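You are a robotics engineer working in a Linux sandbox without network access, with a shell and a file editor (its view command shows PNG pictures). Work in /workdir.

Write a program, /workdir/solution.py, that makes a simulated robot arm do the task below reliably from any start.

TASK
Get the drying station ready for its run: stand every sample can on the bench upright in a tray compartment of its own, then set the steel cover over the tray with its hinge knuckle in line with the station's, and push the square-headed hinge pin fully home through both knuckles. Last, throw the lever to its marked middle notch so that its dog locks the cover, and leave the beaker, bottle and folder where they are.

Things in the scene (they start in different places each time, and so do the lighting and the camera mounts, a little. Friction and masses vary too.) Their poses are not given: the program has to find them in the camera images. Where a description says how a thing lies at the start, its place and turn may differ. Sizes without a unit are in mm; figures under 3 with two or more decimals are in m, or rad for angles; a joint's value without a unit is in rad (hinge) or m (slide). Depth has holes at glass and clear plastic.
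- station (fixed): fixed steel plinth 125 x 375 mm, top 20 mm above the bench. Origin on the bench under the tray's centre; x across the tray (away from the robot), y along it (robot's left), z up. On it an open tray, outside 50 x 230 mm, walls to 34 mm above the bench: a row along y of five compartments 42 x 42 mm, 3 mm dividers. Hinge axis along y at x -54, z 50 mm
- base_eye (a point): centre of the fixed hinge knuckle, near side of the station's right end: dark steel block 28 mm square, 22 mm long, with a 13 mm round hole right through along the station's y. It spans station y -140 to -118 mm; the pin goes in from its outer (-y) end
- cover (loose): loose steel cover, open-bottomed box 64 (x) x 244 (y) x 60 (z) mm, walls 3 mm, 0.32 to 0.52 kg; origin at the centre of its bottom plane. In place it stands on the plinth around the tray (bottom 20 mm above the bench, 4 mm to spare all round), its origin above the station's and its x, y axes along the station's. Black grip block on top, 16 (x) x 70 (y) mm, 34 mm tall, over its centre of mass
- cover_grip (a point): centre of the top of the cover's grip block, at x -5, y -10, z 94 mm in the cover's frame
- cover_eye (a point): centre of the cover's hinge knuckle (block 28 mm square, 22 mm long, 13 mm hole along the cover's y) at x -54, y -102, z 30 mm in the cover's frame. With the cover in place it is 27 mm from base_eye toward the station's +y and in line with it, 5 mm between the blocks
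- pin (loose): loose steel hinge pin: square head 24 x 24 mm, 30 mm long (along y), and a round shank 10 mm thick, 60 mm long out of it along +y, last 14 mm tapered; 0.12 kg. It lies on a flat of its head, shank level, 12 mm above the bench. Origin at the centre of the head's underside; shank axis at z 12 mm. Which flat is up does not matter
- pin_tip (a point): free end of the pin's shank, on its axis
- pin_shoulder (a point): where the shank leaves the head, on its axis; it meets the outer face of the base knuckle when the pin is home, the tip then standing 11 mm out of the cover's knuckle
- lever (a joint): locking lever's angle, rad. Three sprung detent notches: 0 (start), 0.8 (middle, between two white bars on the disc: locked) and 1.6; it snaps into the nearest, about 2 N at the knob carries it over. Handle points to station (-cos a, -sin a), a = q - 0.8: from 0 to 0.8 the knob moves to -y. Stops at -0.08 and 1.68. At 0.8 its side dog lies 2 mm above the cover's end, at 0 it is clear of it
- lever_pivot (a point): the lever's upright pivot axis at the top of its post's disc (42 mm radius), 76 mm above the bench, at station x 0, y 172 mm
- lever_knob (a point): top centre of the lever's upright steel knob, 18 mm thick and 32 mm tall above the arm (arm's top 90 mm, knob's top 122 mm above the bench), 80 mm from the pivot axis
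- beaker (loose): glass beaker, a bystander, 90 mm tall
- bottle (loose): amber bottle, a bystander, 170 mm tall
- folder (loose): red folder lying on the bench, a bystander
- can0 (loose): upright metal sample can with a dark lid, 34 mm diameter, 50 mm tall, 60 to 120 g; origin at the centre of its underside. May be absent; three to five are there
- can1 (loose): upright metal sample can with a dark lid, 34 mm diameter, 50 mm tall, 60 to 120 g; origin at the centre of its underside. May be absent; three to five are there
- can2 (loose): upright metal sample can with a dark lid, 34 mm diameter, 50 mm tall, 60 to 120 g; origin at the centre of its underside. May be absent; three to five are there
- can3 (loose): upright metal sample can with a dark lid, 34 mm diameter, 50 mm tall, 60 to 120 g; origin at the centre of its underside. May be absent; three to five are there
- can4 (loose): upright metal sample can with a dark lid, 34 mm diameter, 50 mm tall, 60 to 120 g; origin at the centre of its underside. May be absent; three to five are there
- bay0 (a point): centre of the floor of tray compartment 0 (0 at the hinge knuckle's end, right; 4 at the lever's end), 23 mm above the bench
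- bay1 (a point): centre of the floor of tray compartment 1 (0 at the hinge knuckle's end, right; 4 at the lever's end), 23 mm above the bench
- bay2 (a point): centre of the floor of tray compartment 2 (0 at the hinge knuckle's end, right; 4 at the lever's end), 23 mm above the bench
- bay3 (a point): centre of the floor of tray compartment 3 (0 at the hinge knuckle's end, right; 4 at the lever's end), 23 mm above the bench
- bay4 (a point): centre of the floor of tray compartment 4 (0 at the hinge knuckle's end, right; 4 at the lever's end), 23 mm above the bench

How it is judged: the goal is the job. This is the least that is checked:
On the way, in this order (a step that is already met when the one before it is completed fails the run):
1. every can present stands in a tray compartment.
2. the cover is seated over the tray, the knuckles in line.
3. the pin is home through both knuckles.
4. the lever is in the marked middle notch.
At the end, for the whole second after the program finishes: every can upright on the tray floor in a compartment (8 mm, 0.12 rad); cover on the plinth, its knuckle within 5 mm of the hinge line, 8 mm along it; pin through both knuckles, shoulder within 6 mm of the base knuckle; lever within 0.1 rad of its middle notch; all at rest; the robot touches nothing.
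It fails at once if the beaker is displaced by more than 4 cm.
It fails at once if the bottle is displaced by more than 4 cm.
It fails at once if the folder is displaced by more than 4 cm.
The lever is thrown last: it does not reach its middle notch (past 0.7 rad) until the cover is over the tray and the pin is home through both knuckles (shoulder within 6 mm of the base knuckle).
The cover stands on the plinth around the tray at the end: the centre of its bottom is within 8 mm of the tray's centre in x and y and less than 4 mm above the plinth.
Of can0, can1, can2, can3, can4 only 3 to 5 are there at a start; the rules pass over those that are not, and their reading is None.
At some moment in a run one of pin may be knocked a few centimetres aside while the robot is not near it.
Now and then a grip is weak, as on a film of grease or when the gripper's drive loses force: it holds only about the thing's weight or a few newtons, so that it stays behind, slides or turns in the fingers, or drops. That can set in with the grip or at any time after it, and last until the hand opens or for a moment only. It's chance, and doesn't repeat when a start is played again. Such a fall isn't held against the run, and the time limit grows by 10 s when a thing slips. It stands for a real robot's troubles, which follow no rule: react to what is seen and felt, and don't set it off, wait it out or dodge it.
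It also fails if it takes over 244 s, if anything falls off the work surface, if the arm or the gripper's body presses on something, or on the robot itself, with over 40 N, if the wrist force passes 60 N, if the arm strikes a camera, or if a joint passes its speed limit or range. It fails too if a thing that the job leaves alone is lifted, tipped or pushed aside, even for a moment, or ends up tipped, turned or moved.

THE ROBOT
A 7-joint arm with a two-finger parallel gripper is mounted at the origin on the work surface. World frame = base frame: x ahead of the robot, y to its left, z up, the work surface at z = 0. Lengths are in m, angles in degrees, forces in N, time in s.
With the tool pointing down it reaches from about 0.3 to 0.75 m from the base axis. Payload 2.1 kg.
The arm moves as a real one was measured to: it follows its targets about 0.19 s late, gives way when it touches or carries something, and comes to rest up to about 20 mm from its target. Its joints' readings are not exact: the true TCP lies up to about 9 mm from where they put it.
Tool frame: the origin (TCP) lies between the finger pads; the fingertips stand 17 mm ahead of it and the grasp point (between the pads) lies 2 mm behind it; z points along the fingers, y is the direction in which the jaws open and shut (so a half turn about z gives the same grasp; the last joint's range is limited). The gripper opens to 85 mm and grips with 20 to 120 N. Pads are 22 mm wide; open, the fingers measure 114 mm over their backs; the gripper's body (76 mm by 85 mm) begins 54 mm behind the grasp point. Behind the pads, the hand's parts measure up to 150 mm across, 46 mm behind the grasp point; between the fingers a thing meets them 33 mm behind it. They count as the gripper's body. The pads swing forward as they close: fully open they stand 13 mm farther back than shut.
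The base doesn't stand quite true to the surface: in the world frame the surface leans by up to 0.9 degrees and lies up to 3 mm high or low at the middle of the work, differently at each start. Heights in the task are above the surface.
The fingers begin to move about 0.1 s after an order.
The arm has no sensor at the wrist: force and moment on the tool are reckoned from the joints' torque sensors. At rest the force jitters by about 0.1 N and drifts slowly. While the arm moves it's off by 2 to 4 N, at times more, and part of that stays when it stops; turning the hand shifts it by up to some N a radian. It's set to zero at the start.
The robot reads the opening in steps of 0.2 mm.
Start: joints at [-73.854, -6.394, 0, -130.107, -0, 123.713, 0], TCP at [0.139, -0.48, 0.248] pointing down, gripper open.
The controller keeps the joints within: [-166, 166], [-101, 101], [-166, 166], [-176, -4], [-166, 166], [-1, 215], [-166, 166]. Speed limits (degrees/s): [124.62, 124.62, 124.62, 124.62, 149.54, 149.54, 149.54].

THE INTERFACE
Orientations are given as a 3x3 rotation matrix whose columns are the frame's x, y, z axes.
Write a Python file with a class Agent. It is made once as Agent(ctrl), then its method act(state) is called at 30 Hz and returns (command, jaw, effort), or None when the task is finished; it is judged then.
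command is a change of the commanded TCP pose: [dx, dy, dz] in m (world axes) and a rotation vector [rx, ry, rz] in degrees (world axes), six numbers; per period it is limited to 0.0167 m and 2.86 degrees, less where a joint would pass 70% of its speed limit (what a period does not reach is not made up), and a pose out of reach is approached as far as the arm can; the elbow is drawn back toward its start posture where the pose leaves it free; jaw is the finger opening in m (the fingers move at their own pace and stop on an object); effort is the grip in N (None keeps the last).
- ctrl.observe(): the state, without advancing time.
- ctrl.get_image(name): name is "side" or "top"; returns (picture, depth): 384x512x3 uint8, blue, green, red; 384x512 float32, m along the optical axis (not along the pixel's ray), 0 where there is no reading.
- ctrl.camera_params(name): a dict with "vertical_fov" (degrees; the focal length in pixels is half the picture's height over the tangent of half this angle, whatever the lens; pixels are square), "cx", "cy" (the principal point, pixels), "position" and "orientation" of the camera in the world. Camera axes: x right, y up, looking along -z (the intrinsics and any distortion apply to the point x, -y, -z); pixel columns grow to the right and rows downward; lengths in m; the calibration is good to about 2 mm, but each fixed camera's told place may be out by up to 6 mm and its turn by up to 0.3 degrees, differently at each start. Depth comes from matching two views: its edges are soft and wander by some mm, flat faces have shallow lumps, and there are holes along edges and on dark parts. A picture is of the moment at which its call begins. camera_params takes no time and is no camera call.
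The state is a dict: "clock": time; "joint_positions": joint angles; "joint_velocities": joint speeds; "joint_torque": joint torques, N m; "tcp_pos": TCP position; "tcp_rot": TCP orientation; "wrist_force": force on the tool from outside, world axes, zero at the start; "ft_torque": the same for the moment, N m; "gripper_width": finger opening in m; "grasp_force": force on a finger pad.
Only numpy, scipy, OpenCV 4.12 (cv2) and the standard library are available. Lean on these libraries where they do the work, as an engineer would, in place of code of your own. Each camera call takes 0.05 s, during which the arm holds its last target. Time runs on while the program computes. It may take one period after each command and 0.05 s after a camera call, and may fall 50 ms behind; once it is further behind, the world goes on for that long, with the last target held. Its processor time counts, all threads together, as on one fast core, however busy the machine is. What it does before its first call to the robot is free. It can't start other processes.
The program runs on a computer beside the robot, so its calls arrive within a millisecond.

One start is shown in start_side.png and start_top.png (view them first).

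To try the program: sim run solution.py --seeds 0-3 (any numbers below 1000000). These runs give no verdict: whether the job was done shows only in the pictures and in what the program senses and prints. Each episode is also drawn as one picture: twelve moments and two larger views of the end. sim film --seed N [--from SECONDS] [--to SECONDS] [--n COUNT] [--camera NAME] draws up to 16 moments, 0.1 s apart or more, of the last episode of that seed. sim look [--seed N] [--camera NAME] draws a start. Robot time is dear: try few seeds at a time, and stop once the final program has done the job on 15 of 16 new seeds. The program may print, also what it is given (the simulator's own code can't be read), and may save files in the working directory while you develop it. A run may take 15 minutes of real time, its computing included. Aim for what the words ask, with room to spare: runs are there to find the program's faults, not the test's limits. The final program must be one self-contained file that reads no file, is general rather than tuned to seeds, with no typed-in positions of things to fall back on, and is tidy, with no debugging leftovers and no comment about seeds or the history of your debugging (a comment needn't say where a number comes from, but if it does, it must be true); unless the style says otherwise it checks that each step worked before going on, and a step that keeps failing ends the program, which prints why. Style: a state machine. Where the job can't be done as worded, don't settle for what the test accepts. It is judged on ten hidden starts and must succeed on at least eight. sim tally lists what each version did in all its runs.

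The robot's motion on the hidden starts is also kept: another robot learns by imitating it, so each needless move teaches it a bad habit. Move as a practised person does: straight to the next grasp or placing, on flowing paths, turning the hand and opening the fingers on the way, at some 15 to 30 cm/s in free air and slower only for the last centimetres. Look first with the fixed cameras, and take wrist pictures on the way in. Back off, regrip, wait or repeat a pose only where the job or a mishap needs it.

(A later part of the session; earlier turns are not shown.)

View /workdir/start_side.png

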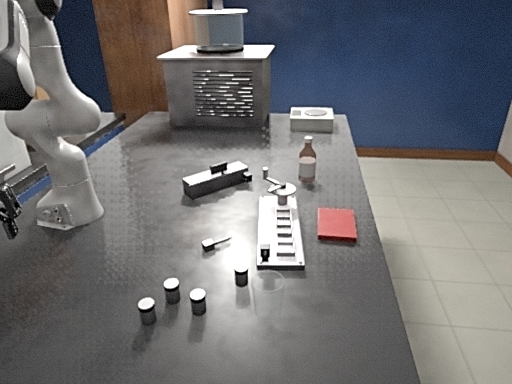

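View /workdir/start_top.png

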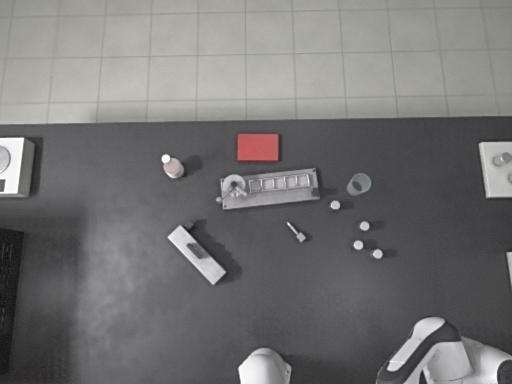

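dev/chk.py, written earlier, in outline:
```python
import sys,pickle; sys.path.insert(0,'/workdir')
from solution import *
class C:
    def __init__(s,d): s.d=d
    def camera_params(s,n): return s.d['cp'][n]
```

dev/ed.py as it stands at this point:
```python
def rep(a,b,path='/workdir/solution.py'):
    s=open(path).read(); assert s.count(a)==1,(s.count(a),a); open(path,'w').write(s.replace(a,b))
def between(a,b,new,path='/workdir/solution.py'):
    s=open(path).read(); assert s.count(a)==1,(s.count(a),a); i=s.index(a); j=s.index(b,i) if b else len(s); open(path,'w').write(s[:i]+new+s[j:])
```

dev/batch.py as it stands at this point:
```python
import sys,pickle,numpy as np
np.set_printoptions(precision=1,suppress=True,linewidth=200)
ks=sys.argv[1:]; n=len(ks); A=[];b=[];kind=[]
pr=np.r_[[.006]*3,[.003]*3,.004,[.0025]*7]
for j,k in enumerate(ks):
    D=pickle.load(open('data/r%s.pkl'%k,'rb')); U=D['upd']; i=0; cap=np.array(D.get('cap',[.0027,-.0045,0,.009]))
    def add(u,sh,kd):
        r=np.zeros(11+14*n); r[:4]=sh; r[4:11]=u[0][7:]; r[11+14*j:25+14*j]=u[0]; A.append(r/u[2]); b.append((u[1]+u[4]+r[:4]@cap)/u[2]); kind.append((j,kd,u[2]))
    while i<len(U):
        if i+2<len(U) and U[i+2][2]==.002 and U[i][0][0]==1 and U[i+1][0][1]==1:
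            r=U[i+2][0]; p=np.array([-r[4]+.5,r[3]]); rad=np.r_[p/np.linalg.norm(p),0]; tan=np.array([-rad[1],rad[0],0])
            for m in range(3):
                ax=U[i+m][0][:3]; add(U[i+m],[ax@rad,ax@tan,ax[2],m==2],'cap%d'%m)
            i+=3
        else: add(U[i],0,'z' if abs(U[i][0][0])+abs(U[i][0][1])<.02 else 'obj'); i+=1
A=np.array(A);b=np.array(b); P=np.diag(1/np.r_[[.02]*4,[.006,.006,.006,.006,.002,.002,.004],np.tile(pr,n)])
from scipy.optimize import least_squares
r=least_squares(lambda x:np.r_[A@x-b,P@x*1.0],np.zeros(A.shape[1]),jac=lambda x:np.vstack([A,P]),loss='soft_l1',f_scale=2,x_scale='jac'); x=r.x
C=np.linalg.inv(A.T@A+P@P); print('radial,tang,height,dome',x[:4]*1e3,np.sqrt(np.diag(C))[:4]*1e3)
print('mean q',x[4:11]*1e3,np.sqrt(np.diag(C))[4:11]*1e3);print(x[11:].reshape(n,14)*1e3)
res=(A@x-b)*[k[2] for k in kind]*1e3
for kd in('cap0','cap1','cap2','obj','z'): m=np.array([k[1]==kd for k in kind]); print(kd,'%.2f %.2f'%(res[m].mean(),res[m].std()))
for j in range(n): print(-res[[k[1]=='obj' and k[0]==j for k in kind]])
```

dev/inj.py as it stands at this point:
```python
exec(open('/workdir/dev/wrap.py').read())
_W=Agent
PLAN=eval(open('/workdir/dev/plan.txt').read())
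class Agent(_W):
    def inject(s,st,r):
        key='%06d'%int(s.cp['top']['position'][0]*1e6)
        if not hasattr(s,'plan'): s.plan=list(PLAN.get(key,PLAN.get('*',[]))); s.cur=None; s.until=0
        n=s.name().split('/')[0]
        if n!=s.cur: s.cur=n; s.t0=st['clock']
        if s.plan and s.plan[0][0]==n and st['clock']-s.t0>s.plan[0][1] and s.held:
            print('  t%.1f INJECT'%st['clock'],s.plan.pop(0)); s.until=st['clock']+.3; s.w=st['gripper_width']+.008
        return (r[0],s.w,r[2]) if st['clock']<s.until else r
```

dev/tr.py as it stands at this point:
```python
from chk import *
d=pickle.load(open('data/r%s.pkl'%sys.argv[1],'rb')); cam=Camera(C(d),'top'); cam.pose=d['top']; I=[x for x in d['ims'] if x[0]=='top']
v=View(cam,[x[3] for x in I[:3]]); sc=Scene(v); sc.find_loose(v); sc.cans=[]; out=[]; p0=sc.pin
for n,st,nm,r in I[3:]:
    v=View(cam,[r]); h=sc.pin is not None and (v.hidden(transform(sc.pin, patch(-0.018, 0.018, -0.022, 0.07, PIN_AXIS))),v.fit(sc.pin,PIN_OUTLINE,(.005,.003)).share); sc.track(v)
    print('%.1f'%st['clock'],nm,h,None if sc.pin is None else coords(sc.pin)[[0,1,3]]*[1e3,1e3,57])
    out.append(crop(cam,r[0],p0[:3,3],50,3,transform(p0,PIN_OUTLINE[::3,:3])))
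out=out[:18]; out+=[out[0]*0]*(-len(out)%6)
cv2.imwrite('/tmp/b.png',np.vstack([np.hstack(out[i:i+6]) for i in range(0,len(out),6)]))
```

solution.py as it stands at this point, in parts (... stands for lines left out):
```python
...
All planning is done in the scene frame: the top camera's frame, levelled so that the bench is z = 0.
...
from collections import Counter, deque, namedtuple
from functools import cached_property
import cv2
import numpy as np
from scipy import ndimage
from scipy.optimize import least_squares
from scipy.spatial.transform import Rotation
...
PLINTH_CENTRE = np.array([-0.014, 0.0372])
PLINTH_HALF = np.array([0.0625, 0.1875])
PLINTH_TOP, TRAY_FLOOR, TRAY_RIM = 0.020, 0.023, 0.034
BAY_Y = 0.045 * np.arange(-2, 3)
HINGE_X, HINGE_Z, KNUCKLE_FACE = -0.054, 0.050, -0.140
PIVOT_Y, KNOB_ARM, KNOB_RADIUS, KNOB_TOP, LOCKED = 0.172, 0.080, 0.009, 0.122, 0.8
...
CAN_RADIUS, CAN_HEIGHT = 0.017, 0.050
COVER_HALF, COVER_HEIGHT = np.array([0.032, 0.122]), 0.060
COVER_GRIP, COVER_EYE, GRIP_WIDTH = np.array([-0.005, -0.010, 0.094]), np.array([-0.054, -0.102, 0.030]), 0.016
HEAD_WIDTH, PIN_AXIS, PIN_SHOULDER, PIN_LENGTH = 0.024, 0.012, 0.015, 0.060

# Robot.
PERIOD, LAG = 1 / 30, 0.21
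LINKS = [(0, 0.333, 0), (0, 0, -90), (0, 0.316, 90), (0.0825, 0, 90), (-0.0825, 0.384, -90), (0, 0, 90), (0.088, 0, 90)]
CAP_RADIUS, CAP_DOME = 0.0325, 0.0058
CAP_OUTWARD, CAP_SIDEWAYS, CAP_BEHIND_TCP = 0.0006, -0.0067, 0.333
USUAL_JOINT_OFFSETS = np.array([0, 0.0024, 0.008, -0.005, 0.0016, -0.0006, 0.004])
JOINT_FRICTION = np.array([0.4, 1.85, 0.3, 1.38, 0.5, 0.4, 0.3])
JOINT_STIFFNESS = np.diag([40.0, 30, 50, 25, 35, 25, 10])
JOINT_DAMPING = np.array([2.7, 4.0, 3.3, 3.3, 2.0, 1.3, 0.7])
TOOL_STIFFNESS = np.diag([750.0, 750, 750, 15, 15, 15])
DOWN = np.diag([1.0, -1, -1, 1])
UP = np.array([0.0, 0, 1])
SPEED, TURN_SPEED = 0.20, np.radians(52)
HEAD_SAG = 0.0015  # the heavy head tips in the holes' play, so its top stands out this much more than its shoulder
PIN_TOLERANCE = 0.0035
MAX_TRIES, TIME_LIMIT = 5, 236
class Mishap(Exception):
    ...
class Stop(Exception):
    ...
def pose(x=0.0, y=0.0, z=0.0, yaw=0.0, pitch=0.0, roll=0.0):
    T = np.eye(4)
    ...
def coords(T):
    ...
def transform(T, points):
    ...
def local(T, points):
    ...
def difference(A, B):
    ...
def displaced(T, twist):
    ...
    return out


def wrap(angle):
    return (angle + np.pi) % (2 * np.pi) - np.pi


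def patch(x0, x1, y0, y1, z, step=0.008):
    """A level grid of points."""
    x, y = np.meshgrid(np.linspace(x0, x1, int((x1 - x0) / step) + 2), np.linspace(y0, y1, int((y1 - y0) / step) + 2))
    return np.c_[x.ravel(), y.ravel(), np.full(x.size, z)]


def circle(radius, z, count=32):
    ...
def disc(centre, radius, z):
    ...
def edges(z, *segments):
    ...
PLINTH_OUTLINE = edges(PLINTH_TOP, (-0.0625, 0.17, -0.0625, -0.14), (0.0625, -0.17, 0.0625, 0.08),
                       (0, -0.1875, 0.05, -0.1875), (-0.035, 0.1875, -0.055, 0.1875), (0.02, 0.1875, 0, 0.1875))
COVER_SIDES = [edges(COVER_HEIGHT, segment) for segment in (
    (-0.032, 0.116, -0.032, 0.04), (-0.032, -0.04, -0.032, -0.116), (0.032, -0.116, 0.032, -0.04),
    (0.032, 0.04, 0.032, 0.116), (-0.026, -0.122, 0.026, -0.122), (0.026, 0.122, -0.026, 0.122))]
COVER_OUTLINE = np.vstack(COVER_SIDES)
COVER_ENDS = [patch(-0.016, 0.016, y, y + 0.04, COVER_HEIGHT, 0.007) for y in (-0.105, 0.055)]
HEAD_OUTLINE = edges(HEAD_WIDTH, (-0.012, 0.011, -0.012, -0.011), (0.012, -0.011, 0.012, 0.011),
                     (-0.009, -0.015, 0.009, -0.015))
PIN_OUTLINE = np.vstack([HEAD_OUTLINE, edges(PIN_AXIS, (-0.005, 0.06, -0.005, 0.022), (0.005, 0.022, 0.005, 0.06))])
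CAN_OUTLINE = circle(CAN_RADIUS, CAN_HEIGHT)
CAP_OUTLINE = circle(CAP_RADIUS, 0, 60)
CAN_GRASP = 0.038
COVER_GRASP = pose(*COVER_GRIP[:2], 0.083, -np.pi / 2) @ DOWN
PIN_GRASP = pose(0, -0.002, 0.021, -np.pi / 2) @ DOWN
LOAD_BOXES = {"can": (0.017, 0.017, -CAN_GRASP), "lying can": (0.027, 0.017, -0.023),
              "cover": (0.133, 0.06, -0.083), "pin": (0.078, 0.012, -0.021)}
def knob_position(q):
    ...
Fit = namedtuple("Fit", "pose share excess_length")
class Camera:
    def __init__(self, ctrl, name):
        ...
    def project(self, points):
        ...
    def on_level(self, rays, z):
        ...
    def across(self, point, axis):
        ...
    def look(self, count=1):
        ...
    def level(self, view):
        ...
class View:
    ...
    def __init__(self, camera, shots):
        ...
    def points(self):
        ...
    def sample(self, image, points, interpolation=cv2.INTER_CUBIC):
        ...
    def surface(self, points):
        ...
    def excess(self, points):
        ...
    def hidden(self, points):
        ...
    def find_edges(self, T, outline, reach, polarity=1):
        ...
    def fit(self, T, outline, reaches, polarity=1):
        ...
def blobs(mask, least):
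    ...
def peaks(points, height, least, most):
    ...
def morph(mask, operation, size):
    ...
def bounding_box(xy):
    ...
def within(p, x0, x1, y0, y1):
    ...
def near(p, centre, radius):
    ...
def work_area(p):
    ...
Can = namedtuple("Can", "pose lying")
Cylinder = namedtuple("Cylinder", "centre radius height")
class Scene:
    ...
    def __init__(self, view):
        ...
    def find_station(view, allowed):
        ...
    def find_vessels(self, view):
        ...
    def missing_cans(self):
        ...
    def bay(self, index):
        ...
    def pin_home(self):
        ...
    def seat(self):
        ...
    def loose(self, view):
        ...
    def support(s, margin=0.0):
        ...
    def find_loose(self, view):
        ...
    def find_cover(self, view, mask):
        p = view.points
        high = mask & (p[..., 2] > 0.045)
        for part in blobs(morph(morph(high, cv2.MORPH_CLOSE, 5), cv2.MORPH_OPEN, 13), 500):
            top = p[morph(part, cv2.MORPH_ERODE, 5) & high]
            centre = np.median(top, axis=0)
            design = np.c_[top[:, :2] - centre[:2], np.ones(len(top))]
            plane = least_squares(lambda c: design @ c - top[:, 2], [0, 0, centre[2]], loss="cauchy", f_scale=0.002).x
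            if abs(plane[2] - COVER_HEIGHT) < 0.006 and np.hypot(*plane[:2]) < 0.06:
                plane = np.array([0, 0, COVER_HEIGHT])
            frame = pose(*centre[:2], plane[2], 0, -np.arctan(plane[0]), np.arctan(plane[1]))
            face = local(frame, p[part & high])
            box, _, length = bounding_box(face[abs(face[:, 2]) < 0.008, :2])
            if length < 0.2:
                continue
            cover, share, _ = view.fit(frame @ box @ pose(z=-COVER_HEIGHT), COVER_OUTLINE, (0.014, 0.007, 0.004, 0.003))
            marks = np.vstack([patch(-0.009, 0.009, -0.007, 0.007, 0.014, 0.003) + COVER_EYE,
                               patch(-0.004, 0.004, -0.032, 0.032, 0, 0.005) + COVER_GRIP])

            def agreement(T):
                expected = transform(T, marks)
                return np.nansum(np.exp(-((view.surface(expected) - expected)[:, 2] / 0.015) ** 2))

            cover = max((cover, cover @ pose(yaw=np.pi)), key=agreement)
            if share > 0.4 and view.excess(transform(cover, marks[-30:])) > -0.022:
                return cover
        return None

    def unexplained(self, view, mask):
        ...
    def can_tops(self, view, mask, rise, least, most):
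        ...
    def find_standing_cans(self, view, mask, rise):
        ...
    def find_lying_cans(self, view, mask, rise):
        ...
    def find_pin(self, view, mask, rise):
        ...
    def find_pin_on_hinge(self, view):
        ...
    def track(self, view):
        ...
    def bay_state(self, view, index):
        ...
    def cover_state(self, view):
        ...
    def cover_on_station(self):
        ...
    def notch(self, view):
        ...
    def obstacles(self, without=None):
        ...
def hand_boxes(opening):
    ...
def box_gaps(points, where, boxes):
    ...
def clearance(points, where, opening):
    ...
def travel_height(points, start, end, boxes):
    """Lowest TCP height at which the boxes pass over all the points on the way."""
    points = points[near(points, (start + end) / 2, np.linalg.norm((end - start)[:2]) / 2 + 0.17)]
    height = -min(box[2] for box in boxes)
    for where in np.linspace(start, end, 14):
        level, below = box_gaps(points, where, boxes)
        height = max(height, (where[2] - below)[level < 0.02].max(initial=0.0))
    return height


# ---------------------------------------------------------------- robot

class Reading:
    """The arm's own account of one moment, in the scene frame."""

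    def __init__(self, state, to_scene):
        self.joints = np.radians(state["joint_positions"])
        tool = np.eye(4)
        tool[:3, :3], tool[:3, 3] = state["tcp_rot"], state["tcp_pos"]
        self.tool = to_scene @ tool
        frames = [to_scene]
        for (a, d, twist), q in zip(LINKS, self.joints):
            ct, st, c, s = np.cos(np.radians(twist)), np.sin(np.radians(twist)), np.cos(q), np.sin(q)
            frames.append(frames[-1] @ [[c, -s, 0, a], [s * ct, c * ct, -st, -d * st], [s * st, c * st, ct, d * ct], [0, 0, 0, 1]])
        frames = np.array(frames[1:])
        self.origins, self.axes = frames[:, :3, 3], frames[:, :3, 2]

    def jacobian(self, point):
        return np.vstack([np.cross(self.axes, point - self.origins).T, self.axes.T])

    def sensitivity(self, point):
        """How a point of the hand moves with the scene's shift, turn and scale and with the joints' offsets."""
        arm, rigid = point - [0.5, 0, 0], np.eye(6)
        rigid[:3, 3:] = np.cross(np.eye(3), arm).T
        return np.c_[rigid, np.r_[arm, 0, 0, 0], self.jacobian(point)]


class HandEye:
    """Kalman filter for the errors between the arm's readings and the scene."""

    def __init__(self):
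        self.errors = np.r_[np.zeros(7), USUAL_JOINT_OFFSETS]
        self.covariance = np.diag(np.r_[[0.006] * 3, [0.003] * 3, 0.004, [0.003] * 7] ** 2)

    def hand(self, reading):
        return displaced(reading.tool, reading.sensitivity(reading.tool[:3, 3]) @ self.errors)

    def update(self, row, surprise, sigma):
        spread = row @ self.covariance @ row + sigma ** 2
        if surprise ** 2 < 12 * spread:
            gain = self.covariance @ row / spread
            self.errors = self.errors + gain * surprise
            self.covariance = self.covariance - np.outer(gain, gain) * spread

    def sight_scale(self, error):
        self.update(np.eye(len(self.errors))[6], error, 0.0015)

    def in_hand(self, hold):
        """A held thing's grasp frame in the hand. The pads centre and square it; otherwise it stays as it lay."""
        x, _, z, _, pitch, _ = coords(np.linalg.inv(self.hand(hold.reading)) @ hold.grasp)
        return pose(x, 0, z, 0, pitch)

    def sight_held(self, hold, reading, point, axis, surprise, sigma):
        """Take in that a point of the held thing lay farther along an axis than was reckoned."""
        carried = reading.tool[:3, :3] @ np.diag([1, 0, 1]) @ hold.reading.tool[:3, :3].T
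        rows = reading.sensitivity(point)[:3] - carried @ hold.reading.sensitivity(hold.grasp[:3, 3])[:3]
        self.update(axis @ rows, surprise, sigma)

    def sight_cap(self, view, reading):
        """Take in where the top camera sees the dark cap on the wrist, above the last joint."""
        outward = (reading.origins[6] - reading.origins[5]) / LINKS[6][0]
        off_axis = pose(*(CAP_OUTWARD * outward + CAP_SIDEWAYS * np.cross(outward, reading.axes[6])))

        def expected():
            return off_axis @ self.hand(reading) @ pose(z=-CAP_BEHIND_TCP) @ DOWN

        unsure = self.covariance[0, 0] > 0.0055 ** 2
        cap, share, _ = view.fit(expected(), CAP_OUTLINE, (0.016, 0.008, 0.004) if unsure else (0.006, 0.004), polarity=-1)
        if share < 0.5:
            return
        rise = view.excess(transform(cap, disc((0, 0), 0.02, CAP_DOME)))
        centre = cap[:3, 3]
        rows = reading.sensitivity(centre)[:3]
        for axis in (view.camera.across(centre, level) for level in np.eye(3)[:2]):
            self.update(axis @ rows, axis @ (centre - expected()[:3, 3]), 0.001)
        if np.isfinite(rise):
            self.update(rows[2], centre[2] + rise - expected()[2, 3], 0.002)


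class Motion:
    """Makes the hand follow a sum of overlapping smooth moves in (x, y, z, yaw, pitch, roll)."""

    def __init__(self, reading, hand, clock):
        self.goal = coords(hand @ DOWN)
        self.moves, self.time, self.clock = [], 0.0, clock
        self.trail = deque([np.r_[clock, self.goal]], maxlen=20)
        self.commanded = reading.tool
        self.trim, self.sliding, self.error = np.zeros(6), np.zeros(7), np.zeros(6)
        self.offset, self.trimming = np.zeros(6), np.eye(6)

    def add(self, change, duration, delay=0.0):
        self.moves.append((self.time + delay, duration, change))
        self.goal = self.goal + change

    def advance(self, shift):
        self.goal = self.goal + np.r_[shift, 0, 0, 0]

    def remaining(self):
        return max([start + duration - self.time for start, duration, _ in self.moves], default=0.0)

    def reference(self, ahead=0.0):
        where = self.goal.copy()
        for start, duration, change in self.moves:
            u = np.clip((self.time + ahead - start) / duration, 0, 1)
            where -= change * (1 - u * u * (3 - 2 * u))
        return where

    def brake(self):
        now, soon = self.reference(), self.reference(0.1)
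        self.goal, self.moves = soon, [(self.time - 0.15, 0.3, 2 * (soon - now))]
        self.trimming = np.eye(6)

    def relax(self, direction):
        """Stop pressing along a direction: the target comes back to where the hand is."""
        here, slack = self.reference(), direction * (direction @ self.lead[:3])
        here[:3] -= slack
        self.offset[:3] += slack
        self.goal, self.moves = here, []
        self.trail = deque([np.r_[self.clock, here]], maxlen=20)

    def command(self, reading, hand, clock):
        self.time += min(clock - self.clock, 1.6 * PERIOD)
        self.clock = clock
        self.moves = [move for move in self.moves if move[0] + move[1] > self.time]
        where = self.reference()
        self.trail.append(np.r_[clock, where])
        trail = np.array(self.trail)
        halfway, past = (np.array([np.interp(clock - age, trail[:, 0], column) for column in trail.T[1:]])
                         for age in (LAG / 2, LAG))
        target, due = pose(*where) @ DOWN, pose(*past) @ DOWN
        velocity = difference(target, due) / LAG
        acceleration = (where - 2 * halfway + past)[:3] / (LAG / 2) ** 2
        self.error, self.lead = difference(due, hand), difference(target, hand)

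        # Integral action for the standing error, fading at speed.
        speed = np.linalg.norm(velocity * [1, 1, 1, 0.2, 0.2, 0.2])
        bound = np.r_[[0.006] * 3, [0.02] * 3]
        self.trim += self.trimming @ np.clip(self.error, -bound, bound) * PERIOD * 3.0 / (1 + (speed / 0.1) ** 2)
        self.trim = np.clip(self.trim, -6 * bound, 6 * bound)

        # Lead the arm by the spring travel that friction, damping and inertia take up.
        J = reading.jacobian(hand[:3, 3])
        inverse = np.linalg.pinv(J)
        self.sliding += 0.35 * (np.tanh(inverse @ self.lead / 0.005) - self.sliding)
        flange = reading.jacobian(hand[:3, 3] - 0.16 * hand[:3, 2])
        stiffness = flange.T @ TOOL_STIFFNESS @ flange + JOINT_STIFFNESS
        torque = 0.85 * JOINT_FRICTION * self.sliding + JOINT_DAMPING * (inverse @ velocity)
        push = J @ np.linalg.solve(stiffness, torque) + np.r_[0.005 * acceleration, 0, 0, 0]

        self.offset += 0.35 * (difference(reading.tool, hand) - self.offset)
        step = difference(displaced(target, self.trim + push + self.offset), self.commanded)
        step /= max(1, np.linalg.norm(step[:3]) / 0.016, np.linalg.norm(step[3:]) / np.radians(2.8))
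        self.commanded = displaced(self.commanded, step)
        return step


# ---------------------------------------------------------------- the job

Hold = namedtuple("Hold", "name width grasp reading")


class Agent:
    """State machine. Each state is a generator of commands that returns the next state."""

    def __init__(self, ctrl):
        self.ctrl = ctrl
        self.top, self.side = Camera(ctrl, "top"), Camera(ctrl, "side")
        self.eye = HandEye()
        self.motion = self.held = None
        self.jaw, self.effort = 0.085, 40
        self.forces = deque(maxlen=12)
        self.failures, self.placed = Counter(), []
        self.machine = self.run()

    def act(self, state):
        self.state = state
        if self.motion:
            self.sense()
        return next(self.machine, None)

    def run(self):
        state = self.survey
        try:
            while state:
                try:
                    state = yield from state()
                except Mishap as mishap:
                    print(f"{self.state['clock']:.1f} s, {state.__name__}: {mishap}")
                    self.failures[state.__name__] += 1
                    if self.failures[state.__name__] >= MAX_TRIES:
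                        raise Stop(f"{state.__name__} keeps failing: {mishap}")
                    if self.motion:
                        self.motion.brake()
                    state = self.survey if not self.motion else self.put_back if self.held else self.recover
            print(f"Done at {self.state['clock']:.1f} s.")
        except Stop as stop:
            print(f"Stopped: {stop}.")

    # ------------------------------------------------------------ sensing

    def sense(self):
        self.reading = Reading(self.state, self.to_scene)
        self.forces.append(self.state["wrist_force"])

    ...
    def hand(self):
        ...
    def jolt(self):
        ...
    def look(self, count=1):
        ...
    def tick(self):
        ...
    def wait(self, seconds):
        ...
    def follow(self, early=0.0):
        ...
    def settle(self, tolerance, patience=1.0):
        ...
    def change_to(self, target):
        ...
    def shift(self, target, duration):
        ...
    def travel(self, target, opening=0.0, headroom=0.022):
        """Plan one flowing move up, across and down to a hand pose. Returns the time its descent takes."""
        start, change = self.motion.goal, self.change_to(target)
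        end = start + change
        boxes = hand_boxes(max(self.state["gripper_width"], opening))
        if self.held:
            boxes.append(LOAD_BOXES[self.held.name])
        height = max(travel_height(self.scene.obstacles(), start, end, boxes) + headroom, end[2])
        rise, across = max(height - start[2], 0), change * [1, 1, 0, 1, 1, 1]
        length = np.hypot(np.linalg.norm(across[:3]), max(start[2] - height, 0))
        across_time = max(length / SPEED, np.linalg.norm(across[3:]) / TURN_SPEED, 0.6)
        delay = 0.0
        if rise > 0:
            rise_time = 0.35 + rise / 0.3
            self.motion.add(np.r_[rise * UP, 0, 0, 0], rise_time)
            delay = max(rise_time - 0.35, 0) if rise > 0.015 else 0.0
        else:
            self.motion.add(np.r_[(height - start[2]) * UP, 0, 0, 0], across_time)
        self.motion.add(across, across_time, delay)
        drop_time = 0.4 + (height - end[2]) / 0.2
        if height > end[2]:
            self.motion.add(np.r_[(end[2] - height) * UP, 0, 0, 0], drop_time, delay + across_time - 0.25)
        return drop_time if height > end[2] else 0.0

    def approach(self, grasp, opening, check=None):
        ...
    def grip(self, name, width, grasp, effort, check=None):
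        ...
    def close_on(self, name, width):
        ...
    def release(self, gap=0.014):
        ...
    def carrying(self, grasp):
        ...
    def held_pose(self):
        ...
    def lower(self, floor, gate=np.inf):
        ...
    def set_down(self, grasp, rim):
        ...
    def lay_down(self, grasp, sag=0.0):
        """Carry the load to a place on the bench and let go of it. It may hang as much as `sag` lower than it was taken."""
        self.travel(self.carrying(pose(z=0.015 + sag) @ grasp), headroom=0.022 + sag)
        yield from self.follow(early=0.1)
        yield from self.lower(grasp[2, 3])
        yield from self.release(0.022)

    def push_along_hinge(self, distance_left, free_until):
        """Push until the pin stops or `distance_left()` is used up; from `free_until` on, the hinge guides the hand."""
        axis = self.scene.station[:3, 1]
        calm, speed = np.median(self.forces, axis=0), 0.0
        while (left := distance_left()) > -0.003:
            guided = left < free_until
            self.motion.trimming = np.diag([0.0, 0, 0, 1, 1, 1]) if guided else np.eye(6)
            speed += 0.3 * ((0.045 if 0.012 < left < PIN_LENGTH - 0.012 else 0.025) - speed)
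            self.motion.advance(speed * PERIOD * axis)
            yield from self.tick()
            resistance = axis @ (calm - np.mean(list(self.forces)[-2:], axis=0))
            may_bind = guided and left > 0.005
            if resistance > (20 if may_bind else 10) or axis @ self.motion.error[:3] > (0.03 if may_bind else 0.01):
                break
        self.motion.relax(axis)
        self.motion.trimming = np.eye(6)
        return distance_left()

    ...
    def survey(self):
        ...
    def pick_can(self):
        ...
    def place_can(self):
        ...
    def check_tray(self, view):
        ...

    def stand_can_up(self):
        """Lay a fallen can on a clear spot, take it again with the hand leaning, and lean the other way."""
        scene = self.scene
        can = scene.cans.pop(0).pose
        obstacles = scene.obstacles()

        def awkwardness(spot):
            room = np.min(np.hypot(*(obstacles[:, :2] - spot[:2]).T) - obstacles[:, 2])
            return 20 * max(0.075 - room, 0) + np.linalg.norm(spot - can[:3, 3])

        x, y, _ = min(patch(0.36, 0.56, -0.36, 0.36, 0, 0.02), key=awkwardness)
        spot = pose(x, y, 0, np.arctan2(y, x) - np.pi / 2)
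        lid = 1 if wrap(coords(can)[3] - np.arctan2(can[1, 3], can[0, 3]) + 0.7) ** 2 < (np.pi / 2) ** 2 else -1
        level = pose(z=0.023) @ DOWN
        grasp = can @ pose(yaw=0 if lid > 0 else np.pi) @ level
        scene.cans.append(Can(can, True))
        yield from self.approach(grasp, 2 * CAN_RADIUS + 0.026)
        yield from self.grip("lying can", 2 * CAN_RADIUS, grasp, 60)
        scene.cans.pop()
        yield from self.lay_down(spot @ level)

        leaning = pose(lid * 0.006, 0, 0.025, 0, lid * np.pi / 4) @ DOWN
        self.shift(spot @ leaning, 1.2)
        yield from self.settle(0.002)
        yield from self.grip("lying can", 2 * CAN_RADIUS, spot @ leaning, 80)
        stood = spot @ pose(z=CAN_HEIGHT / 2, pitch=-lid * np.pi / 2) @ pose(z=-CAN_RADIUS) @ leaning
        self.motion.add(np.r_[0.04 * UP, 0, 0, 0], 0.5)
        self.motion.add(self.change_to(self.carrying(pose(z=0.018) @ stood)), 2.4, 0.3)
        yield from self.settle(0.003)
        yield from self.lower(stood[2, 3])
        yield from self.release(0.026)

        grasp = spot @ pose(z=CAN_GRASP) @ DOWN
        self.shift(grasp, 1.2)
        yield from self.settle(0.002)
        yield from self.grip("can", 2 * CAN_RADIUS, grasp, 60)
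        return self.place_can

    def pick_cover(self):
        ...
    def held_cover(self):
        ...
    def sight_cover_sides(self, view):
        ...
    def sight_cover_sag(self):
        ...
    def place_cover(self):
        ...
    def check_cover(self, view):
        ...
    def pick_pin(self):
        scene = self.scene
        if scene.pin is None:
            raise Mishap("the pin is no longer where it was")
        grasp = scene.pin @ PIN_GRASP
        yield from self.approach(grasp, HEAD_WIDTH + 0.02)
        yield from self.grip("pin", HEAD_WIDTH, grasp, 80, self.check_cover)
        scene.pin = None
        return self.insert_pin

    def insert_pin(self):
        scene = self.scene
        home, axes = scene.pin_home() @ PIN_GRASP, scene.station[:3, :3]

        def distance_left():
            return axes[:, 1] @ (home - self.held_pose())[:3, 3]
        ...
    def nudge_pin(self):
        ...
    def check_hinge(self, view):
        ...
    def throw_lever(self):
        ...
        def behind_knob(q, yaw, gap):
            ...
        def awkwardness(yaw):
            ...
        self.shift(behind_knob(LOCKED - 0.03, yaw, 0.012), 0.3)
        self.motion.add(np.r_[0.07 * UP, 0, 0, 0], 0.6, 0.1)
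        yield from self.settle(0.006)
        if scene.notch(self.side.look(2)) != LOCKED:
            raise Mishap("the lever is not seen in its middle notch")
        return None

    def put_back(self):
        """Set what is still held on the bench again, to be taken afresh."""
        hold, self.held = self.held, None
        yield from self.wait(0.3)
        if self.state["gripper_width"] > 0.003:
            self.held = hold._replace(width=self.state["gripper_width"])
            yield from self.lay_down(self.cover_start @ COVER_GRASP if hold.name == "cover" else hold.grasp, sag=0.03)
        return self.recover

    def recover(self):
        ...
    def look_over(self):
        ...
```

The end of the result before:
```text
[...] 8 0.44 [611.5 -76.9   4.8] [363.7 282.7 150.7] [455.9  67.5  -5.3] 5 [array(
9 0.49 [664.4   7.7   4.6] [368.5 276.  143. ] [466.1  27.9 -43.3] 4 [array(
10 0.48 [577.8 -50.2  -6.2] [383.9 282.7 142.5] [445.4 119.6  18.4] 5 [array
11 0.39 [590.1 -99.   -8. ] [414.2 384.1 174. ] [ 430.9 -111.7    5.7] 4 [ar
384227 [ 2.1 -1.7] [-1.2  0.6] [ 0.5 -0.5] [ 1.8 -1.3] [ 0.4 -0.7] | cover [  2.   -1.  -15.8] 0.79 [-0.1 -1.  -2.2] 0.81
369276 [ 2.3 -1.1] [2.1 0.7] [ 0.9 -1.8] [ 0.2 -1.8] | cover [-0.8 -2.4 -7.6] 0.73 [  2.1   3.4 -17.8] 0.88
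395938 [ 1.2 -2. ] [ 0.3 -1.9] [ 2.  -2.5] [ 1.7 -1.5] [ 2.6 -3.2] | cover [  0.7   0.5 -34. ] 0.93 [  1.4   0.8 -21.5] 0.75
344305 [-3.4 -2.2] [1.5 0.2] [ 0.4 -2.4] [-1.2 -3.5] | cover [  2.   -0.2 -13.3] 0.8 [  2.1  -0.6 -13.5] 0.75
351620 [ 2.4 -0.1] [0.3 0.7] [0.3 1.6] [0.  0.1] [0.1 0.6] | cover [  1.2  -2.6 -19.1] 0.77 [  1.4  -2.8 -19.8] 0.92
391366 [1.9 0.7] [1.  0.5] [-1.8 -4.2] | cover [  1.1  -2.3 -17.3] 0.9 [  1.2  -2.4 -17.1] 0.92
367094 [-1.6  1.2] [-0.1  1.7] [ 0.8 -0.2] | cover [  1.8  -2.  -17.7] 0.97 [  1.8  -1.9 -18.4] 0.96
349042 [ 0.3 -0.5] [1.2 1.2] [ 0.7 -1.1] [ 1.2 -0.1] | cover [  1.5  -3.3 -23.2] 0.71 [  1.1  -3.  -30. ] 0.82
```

```bash
cd /workdir; cat > dev/yaw.py <<'E'
from chk import *
# append the seated cover's yaw as a measurement row to each log
for k in sys.argv[1:]:
    d=pickle.load(open('data/r%s.pkl'%k,'rb')); cam=Camera(C(d),'top'); cam.pose=d['top']; S=d['station']; I=[x for x in d['ims'] if x[0]=='top']
    v=View(cam,[[x for x in I if x[2].startswith('throw')][0][3]]); f=v.fit(S@pose(z=.02),COVER_OUTLINE,(.006,.004,.003))
    st=[x for x in I if x[2].startswith('place_cover/release')][0][1]; r=Reading(st,d['to_scene']); row=r.sensitivity(r.tool[:3,3])[5]
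    sur=wrap(coords(f.pose)[3]-np.pi/2-coords(r.tool@DOWN)[3]); print(k,round(sur*1e3,1))
    d['upd'].append((row*.1,sur*.1,.0004,0,0)); d['ims']=[]; pickle.dump(d,open('data/ry%s.pkl'%k,'wb'))
E
K="384227 369276 395938 344305 351620 391366 367094 349042"; python3 dev/yaw.py $K; sed -i 's/.002,.002,.004\]/.003,.003,.03]/' dev/batch.py; python3 dev/batch.py $(for k in $K; do echo y$k; done) | head -15
```

```text
384227 -1.2
369276 -17.7
395938 -19.3
344305 -8.0
351620 -19.3
391366 -18.9
367094 -12.8
349042 -26.1
radial,tang,height,dome [ 0.2 -5.3  4.9  5.4] [0.9 0.7 2.5 1.1]
mean q [ 0.1  3.1  6.4 -4.2  1.5 -1.4 20.7] [1.9 1.8 1.8 1.8 2.6 2.5 2.8]
[[ 1.  -2.  -1.4  1.6 -1.8 -0.8  1.6 -0.7  0.4 -0.5 -0.1 -0.8 -0.4 -2.8]
 [ 7.   3.3 -3.   1.5 -2.4 -1.3  0.9 -0.6 -0.5 -0.3  0.4 -1.1 -0.1 -0.1]
 [-0.4  1.7  1.2  5.5 -0.9 -1.6 -3.9 -1.   0.6 -0.4 -0.5 -0.2 -0.4  0.2]
 [-6.8 -1.2  3.3  0.1  0.4  1.4 -2.8  0.9  1.   0.2 -1.1 -1.   0.5 -1. ]
 [ 1.2  4.5 -5.2  4.2 -3.5 -1.4  0.1 -0.5 -0.7 -0.1 -0.4  0.4  0.2  0.1]
 [ 3.3  2.8  3.4  0.6 -2.1  0.2 -2.1  0.3 -1.3  0.2 -0.5  1.   0.3  1.3]
 [-3.3  4.1  2.8 -0.6 -0.5  1.3 -5.2  1.3 -0.5  1.   0.4  0.6 -0.4 -0.2]
 [ 0.3  3.  -5.1  2.8 -1.   0.3  2.4  0.5  1.5  0.8  1.1  2.3 -0.6  2.7]]
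cap0 -0.01 0.44
cap1 0.00 0.59
cap2 -0.01 1.07
obj 0.13 0.64
z -0.22 0.97
```

```bash
cd /workdir; cat > /tmp/e.py <<'E'
import sys; sys.path.insert(0,'/workdir/dev')
from ed import *
rep("0.0325, 0.0058\n","0.0325, 0.0054\n"); rep("0.0006, -0.0067, 0.333","0.0002, -0.0053, 0.3365")
rep("[0, 0.0024, 0.008, -0.005, 0.0016, -0.0006, 0.004]","[0, 0.003, 0.0064, -0.0042, 0.0015, -0.0014, 0.0205]")
rep("[0.003] * 7]","[0.0025] * 7]")
rep("np.hypot(*plane[:2]) < 0.06","np.hypot(*plane[:2]) < 0.15")
rep("            delay = max(rise_time - 0.35, 0) if rise > 0.015 else 0.0\n","""            cleared = np.interp(1 - headroom / rise, ease(np.linspace(0, 1, 21)), np.linspace(0, rise_time, 21))
            delay = max(cleared - 0.06, 0)
""")
rep("""            u = np.clip((self.time + ahead - start) / duration, 0, 1)
            where -= change * (1 - u * u * (3 - 2 * u))""","""            where -= change * (1 - ease(np.clip((self.time + ahead - start) / duration, 0, 1)))""")
rep("def patch(","""def ease(u):
    return u * u * (3 - 2 * u)


def patch(""")
rep("    def put_back(",'''    def make_room(self, thing, grasp, width, top):
        """The widest useful opening that fits around a low thing. If none does, drags the thing clear and returns None."""
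        obstacles, where = self.scene.obstacles(thing), coords(grasp @ DOWN)
        for gap in (0.022, 0.016, 0.011):
            if clearance(obstacles, where, width + gap) > gap / 5:
                return width + gap
        pulls = [np.r_[0.04 * normal, 0, 0, 0] for normal in circle(1, 0, 12)[:, 3:]]
        pull = max(pulls, key=lambda p: sum(min(clearance(obstacles, where + s * p, width), 0.03) for s in (0.3, 0.6, 1)))
        press = pose(*where[:2], top + 0.017, where[3]) @ DOWN
        yield from self.approach(pose(z=0.008) @ press, 0.0)
        self.motion.trimming = np.diag([1.0, 1, 0, 1, 1, 1])
        self.shift(pose(z=-0.009) @ press, 0.8)
        self.motion.add(pull, 1.2, 0.9)
        yield from self.wait(2.3)
        self.motion.relax(UP)
        self.motion.trimming = np.eye(6)
        self.count_try("dragging clear")
        return None

    def put_back(''')
s=open('/workdir/solution.py').read()
i=s.index("    def make_room("); j=s.index("    def put_back("); blk=s[i:j]; s=s[:i]+s[j:]
s=s.replace("    def push_along_hinge(",blk+"    def push_along_hinge("); open('/workdir/solution.py','w').write(s)
rep("""        yield from self.approach(grasp, HEAD_WIDTH + 0.02)
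""","""        opening = yield from self.make_room(scene.pin, grasp, HEAD_WIDTH, scene.pin[2, 3] + HEAD_WIDTH)
        if not opening:
            return self.recover
        yield from self.approach(grasp, opening)
""")
between("        can = scene.cans.pop(0).pose","        def awkwardness(spot)","        can = scene.cans[0].pose\n        obstacles = scene.obstacles(can)\n\n")
between("        lid = 1 if wrap(coords(can)","        yield from self.lay_down(spot",'''        lid = 1 if np.cos(coords(can)[3] - np.arctan2(can[1, 3], can[0, 3]) + 0.7) > 0 else -1
        level = pose(z=0.023) @ DOWN
        grasp = can @ pose(yaw=0 if lid > 0 else np.pi) @ level
        opening = yield from self.make_room(can, grasp, 2 * CAN_RADIUS, can[2, 3] + 2 * CAN_RADIUS)
        if not opening:
            return self.recover
        yield from self.approach(grasp, opening)
        yield from self.grip("lying can", 2 * CAN_RADIUS, grasp, 60)
        del scene.cans[0]
''')
rep("""                    self.failures[state.__name__] += 1
                    if self.failures[state.__name__] >= MAX_TRIES:
                        raise Stop(f"{state.__name__} keeps failing: {mishap}")
""","""                    self.count_try(state.__name__, mishap)
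""")
rep('self.count_try("dragging clear")','self.count_try("make_room", "there is no room for the fingers")')
rep("    # ------------------------------------------------------------ sensing",'''    def count_try(self, step, reason):
        self.failures[step] += 1
        if self.failures[step] >= MAX_TRIES:
            raise Stop(f"{step} keeps failing: {reason}")

    # ------------------------------------------------------------ sensing''')
E
python3 /tmp/e.py
cat >> dev/inj.py <<'E'
    def grip(s,name,*a,**k):
        yield from super().grip(name,*a,**k)
        key='%06d'%int(s.cp['top']['position'][0]*1e6)
        if not hasattr(s,'bias'): s.bias=list(PLAN.get('b'+key,[]))
        if s.bias and s.bias[0][0]==name:
            b=s.bias.pop(0); print('  t%.1f BIAS'%s.state['clock'],b); s.held=s.held._replace(grasp=s.held.grasp@pose(*b[1]))
    def make_room(s,*a):
        key='%06d'%int(s.cp['top']['position'][0]*1e6); global clearance
        c=clearance
        if PLAN.pop('d'+key,None): clearance=lambda p,w,o: c(p,w,o) if o in(.024,.034) else 0
        r=yield from super().make_room(*a); clearance=c; print('  t%.1f room'%s.state['clock'],r); return r
E
cat > dev/plan.txt <<'E'
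{'391366':[('place_cover',.35),('insert_pin',3.3)], 'b391366':[('can',(.006,0,0)),('pin',(0,0,0)),('pin',(0,0,.0065))],
 '367094':[('place_can',1.7)], 'd367094':1, 'b367094':[('cover',(.013,0,0)),('pin',(0,0,-.014))],
 '349042':[('place_cover',4.0)], 'd349042':1, 'b349042':[('can',(0,0,0)),('can',(.016,0,0))]}
E
time sim run dev/inj.py --seeds 13-15
```

```text
seed 13: ran (83.33 s, 0.16 s of it while the program computed)
  peaks (forces smoothed over 0.04 s; joint_speed as a share of its limit): {'wrist_N': 21.91, 'joint_speed': 0.61}
  printed:
      t3.7 BIAS ('can', (0.006, 0, 0))
      t6.5 land 8.3 lat [-0.3  0.2]
      t7.9 land 8.3 lat [ 2.2 -0. ]
      t9.5 land 8.1 lat [0.1 0.1]
      t11.1 land -2.6 lat [ 3.9 -0.1]
      t16.5 land -1.1 lat [0.2 0.1]
    19.8 s, pick_can: a can does not stand in its compartment
      t22.8 look True cover [486, 324, 0, 158, 0, 0] pin [459, 75, 0, -31, 0, 0] None {1, 2} [([536, -382, 0, 0, 0, 0], False)]
      t29.1 land -1.1 lat [0.6 0.8]
      t34.1 INJECT ('place_cover', 0.35)
      t34.2 weak grip on cover 0.0
    34.6 s, place_cover: the cover slipped in the fingers
      t36.8 look True cover [463, 327, 0, 155, 0, 0] pin [460, 75, 0, -31, 0, 0] None {0, 1, 2} []
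      t39.5 weak grip on cover 44.3
    39.8 s, place_cover: the cover slipped in the fingers
      t42.1 look True cover [462, 327, 0, 154, 0, 0] pin [459, 75, 0, -31, 0, 0] None {0, 1, 2} []
      t50.4 land 0.6 lat [-0.3 -0.4]
      t50.6 room 0.046
    52.8 s, pick_pin: the hand came down on something
      t55.1 look True cover [679, 3, 20, -4, 0, 0] pin [481, 38, 0, -67, 0, 0] None {0, 1, 2} []
      t55.1 room 0.046
      t57.2 BIAS ('pin', (0, 0, 0))
      t60.6 INJECT ('insert_pin', 3.3)
      t60.7 weak grip on pin 0.0
    61.1 s, insert_pin: the pin slipped in the fingers
      t64.3 look True cover [679, 3, 20, -4, 0, 0] pin [603, -188, 0, 33, 0, 0] None {0, 1, 2} []
      t64.3 room 0.046
      t67.0 BIAS ('pin', (0, 0, 0.0065))
      t70.3 left 58.5 lead [-0.1 10.4 -1.6]
      t72.3 left 58.3 lead [ 0.5 10.5 -2.1]
      t76.2 left -1.3 lead [ 0.4 10.7  2.2]
      out -0.00036472062512924786 seated
    Done at 81.8 s.
    log 391366
seed 14: stopped at 102.77 s: the program stopped with an error, or used up its computing time (102.77 s, 0.06 s of it while the program computed)
  peaks (forces smoothed over 0.04 s; joint_speed as a share of its limit): {'wrist_N': 17.09, 'joint_speed': 0.62}
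  printed:
    Traceback (most recent call last):
      File "<string>", line 43, in act
      File "<string>", line 49, in dump
    OSError: [Errno 27] File too large
      t4.4 INJECT ('place_can', 1.7)
      t4.5 weak grip on can 0.0
    4.9 s, place_can: the can slipped in the fingers
      t8.3 look True cover [347, 424, 0, 154, 0, 0] pin [534, -4, 0, 13, 0, 0] None set() [([570, -93, 0, 0, 0, 0], False), ([455, -296, 0, 0, 0, 0], False), ([503, -149, 0, -157, 0, 0], True)]
      t15.0 land -1.1 lat [-0.9  0.4]
      t20.4 land -1.1 lat [-0.6 -0.4]
      t25.9 room None
      t29.0 look True cover [347, 424, 0, 154, 0, 0] pin [546, -50, 0, 12, 0, 0] None {1, 2} [([528, -128, 0, -145, 0, 0], True)]
      t29.0 room 0.056
      t35.0 land -1.2 lat [ 0.3 -0.2]
      t41.8 land -1.5 lat [ 2.9 -3.6]
      t47.0 land 0.1 lat [-0.   0.5]
      t51.3 BIAS ('cover', (0.013, 0, 0))
      t55.9 land 59.2 lat [-2.   0.7]
    55.9 s, place_cover: the cover stopped 59 mm over the plinth
      t61.8 land 0.5 lat [-1.6 -1.7]
      t64.6 look True cover [344, 414, 0, 153, 0, 0] pin [546, -50, 0, 13, 0, 0] None {0, 1, 2} []
      t72.6 land 1.3 lat [-0.1 -0.6]
      t77.2 room None
      t79.6 look True cover [674, 91, 20, 6, 0, 0] pin [508, -50, 0, 10, 0, 0] None {0, 1, 2} []
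      t79.6 room 0.046
      t81.9 BIAS ('pin', (0, 0, -0.014))
      t85.1 left 59.6 lead [-1.3 10.6 -1.1]
      t87.0 left 59.4 lead [-1.3 10.4 -2.1]
      t89.5 left 59.7 lead [-2.6  9.9 -2. ]
      t91.4 left 59.8 lead [-0.8 10.  -1.3]
      t93.4 left 59.6 lead [-0.  10.6 -0.1]
      t97.1 left 0.4 lead [-1.3 10.2 -2.2]
      out -0.0011152703038942967 seated
    Done at 102.7 s.
seed 15: ran (66.67 s, 0.15 s of it while the program computed)
  peaks (forces smoothed over 0.04 s; joint_speed as a share of its limit): {'wrist_N': 17.85, 'joint_speed': 0.6}
  printed:
      t2.6 BIAS ('can', (0, 0, 0))
      t6.6 land -1.3 lat [0.5 0.2]
      t9.6 BIAS ('can', (0.016, 0, 0))
    11.6 s, place_can: the hand came down on something
      t15.4 land -1.4 lat [-0.4  0.5]
      t17.9 look True cover [464, 357, 0, 151, 0, 0] pin [438, 21, 0, 2, 0, 0] None {3} [([419, -245, 0, 0, 0, 0], False), ([564, -308, 0, 0, 0, 0], False), ([335, -277, 0, 0, 0, 0], False)]
      t23.2 land -0.5 lat [-0.8  0.3]
      t26.7 weak grip on can 24.3
      t28.7 land 1.9 lat [-0.3 -0.3]
      t34.4 land -1.4 lat [-0.7  0.3]
      t43.2 INJECT ('place_cover', 4.0)
      t43.3 weak grip on cover 0.0
    43.7 s, place_cover: the cover slipped in the fingers
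      t46.3 look True cover [556, -39, 20, -8, 0, 0] pin [367, 8, 0, 42, 0, 0] None {0, 1, 2, 3} []
      t50.2 room None
      t52.2 look True cover [556, -39, 20, -8, 0, 0] pin [409, 7, 0, 40, 0, 0] None {0, 1, 2, 3} []
      t52.2 room 0.046
      t59.6 left 1.8 lead [ 2.3 10.2 -0.1]
      out 0.0007749534450556079 seated
    Done at 65.2 s.
    log 349042
seed 13 drawn, picture: /workdir/pics/film_45_13.png
seed 14 drawn, picture: /workdir/pics/film_45_14.png
seed 15 drawn, picture: /workdir/pics/film_45_15.png
3 run

real	5m6.033s
user	0m0.049s
sys	0m0.043s
```

```bash
cd /workdir; python3 dev/tr.py 391366 | cut -c1-140; cat > dev/bay.py <<'E'
from chk import *
import collections
for k in sys.argv[1:]:
    d=pickle.load(open('data/r%s.pkl'%k,'rb')); cam=Camera(C(d),'top'); cam.pose=d['top']; S=d['station']; I=[x for x in d['ims'] if x[0]=='top']
    for n,st,nm,r in I:
        if not nm.startswith('pick_c'): continue
        v=View(cam,[r]); o=[]
        for y in BAY_Y:
            lid=transform(S@pose(0,y,.023),disc((0,0),.008,.05)); e=v.excess(lid)*1e3
            o.append('  H' if v.hidden(lid) else '  .' if e<-35 else '%3.0f'%e)
        print(k,'%4.1f'%st['clock'],*o,end=' | ')
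    print()
E
python3 dev/bay.py 391366 384227 369276 395938 344305 351620 349042 | sed 's/| [0-9]\{6\}/|/g'
python3 - <<'E'
import sys; sys.path.insert(0,'/workdir/dev')
from chk import *
d=pickle.load(open('data/r391366.pkl','rb')); cam=Camera(C(d),'top'); cam.pose=d['top']; I=[x for x in d['ims'] if x[0]=='top']
o=[crop(cam,min(I,key=lambda x:abs(x[1]['clock']-t))[3][0],np.array([.58,0,0]),56,4) for t in(19.4,44.5,46.5,50.5)]
cv2.imwrite('/tmp/b.png',np.hstack(o))
E
```

View /tmp/b.png

```text
2.5 pick_can/approach/follow (np.False_, np.float64(1.0)) [459.1  75.  -30.9]
3.4 pick_can/grip/grip (np.False_, np.float64(0.9811320754716981)) [459.4  75.  -30.4]
11.2 place_can/release (np.True_, 0.0) [459.4  75.  -30.4]
13.4 pick_can/grip/grip (np.False_, np.float64(0.9811320754716981)) [459.3  74.9 -30.8]
16.6 place_can/release (np.False_, np.float64(0.9433962264150944)) [459.   75.7 -31.5]
19.4 pick_can/grip/grip (np.False_, np.float64(0.9811320754716981)) [459.4  75.  -30.5]
22.7 recover/settle (np.False_, np.float64(0.9811320754716981)) [459.3  75.  -30.7]
22.7 recover/settle (np.False_, np.float64(0.9811320754716981)) [459.2  74.9 -30.8]
25.3 pick_can/grip/grip (np.False_, np.float64(1.0)) [459.3  74.9 -30.5]
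29.2 place_can/release (np.False_, np.float64(1.0)) [459.7  75.4 -30.3]
32.4 pick_cover/approach/follow (np.False_, np.float64(0.9811320754716981)) [459.3  75.  -30.9]
33.4 pick_cover/grip/grip (np.False_, np.float64(1.0)) [459.4  75.1 -30.8]
33.7 pick_cover/grip/grip/close_on (np.False_, np.float64(1.0)) [459.4  75.1 -30.8]
36.7 recover/settle (np.False_, np.float64(0.9811320754716981)) [459.5  75.1 -30.6]
36.7 recover/settle (np.False_, np.float64(1.0)) [459.6  75.  -30.4]
38.0 pick_cover/approach/follow (np.False_, np.float64(0.9622641509433962)) [459.4  75.1 -30.8]
38.9 pick_cover/grip/grip (np.False_, np.float64(0.9622641509433962)) [459.6  75.  -30.3]
39.3 pick_cover/grip/grip/close_on (np.False_, np.float64(1.0)) [459.3  75.1 -30.8]
42.0 recover/settle (np.False_, np.float64(0.9622641509433962)) [459.3  74.8 -30.4]
42.0 recover/settle (np.False_, np.float64(1.0)) [459.4  75.  -30.5]
43.3 pick_cover/approach/follow (np.False_, np.float64(0.9811320754716981)) [459.4  74.9 -30.5]
44.2 pick_cover/grip/grip (np.False_, np.float64(1.0)) [459.3  75.  -30.7]
44.6 pick_cover/grip/grip/close_on (np.False_, np.float64(1.0)) [459.3  75.  -30.7]
46.5 place_cover/follow (np.False_, np.float64(0.9622641509433962)) [459.5  75.  -30.9]
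50.4 place_cover/release (np.True_, 0.0) [459.5  75.  -30.9]
54.9 recover/settle (np.False_, 0.0) [480.6  38.3 -66.3]
54.9 recover/settle (np.False_, np.float64(0.9811320754716981)) [480.7  38.4 -66.3]
56.9 pick_pin/grip/grip (np.True_, 0.0) [480.7  38.4 -66.3]
64.2 recover/settle (np.False_, 0.0) [ 603.3 -187.6   32.2]
64.2 recover/settle (np.False_, np.float64(0.9433962264150944)) [ 603.2 -187.5   32.4]
66.7 pick_pin/grip/grip (np.True_, 0.0) [ 603.2 -187.5   32.4]
76.3 insert_pin/release (np.True_, 0.0) [ 603.2 -187.5   32.4]
78.5 throw_lever/approach/follow (np.False_, np.float64(0.16981132075471697)) None
391366  2.5   .   .   .   .   . |  3.4   .   .   .   .   . | 13.4   .   .  -4   .   . | 19.4   .  -3  -9   .   . | 25.3   .  -2  -3   .   . | 32.4  -4  -3  -6   .   . | 33.4  -4  -5  -6   .   . | 33.7  -2  -3  -5   .   . | 38.0  -2  -2  -5   .   . | 38.9  -4  -5  -2   .   . | 39.3  -3  -2  -7   .   . | 43.3  -4  -4  -5   .   . | 44.2  -4  -4  -8   .   . | 44.6  -2  -3  -9   .   . | 
384227  1.6   .   .   .   .   . |  2.5   .   .   .   .   . | 10.1   .   .   .   .  -1 | 16.1   .   .   .   1   2 | 22.9   .   .  -1   1   1 | 29.6   .  -1  -1  -2  -1 | 36.0  -2  -1  -1  -4   0 | 37.0   2  -2  -0  -4  -1 | 37.4   1  -1  -1   3   1 | 
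369276  2.1   .   .   .   .   . |  3.0   .   .   .   .   . |  9.8   .   .   .  -3   . | 15.3   .   .  -2  -2   . | 21.2   .  -3  -1  -2   . | 27.4  -2  -0  -3   1   . | 28.4  -1   1  -2  -3   . | 28.8  -1  -0   1  -3   . | 
395938  1.5   .   .   .   .   . |  2.4   .   .   .   .   . | 10.4   .   .   .   .  -6 | 17.2   .   .   .  -2  -1 | 23.3   .   .  -5  -3  -6 | 29.2   .  -1  -3  -2  -7 | 36.2  -3  -2  -5  -4  -1 | 37.2  -1  -2  -4  -2  -3 | 37.5  -5  -3  -4  -5  -2 | 
344305  1.3   .   .   .   .   . |  2.2   .   .   .   .   . |  9.4   .   .   .   4   . | 16.2   .   .   2   3   . | 22.1   .   2  -1   3   . | 29.1  -1   1  -0   2   . | 30.0  -1   0   2   1   . | 30.4  -4   0   1   1   . | 
351620  1.5   .   .   .   .   . |  2.4   .   .   .   .   . | 10.0   .   .   .   .  -2 | 16.4   .   .   .  -2  -0 | 22.6   .   .  -1   2  -1 | 28.6   .   3  -4   0  -2 | 35.1  -2   4  -1   2   2 | 36.0  -1  -0   1  -3   0 | 36.4  -0   1   1  -1  -5 | 
349042  1.4   .   .   .   .   . |  2.3   .   .   .   .   . |  9.3   .   .   .  -2   . | 19.5   .   .   .  -2   . | 25.7   .   .  -0   2   . | 30.9   .  -2   1  -4   . | 37.7  -0  -3  -1  -2   . | 38.8  -1  -2  -1  -3   . | 39.1  -0  -3   1  -3   . |
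```

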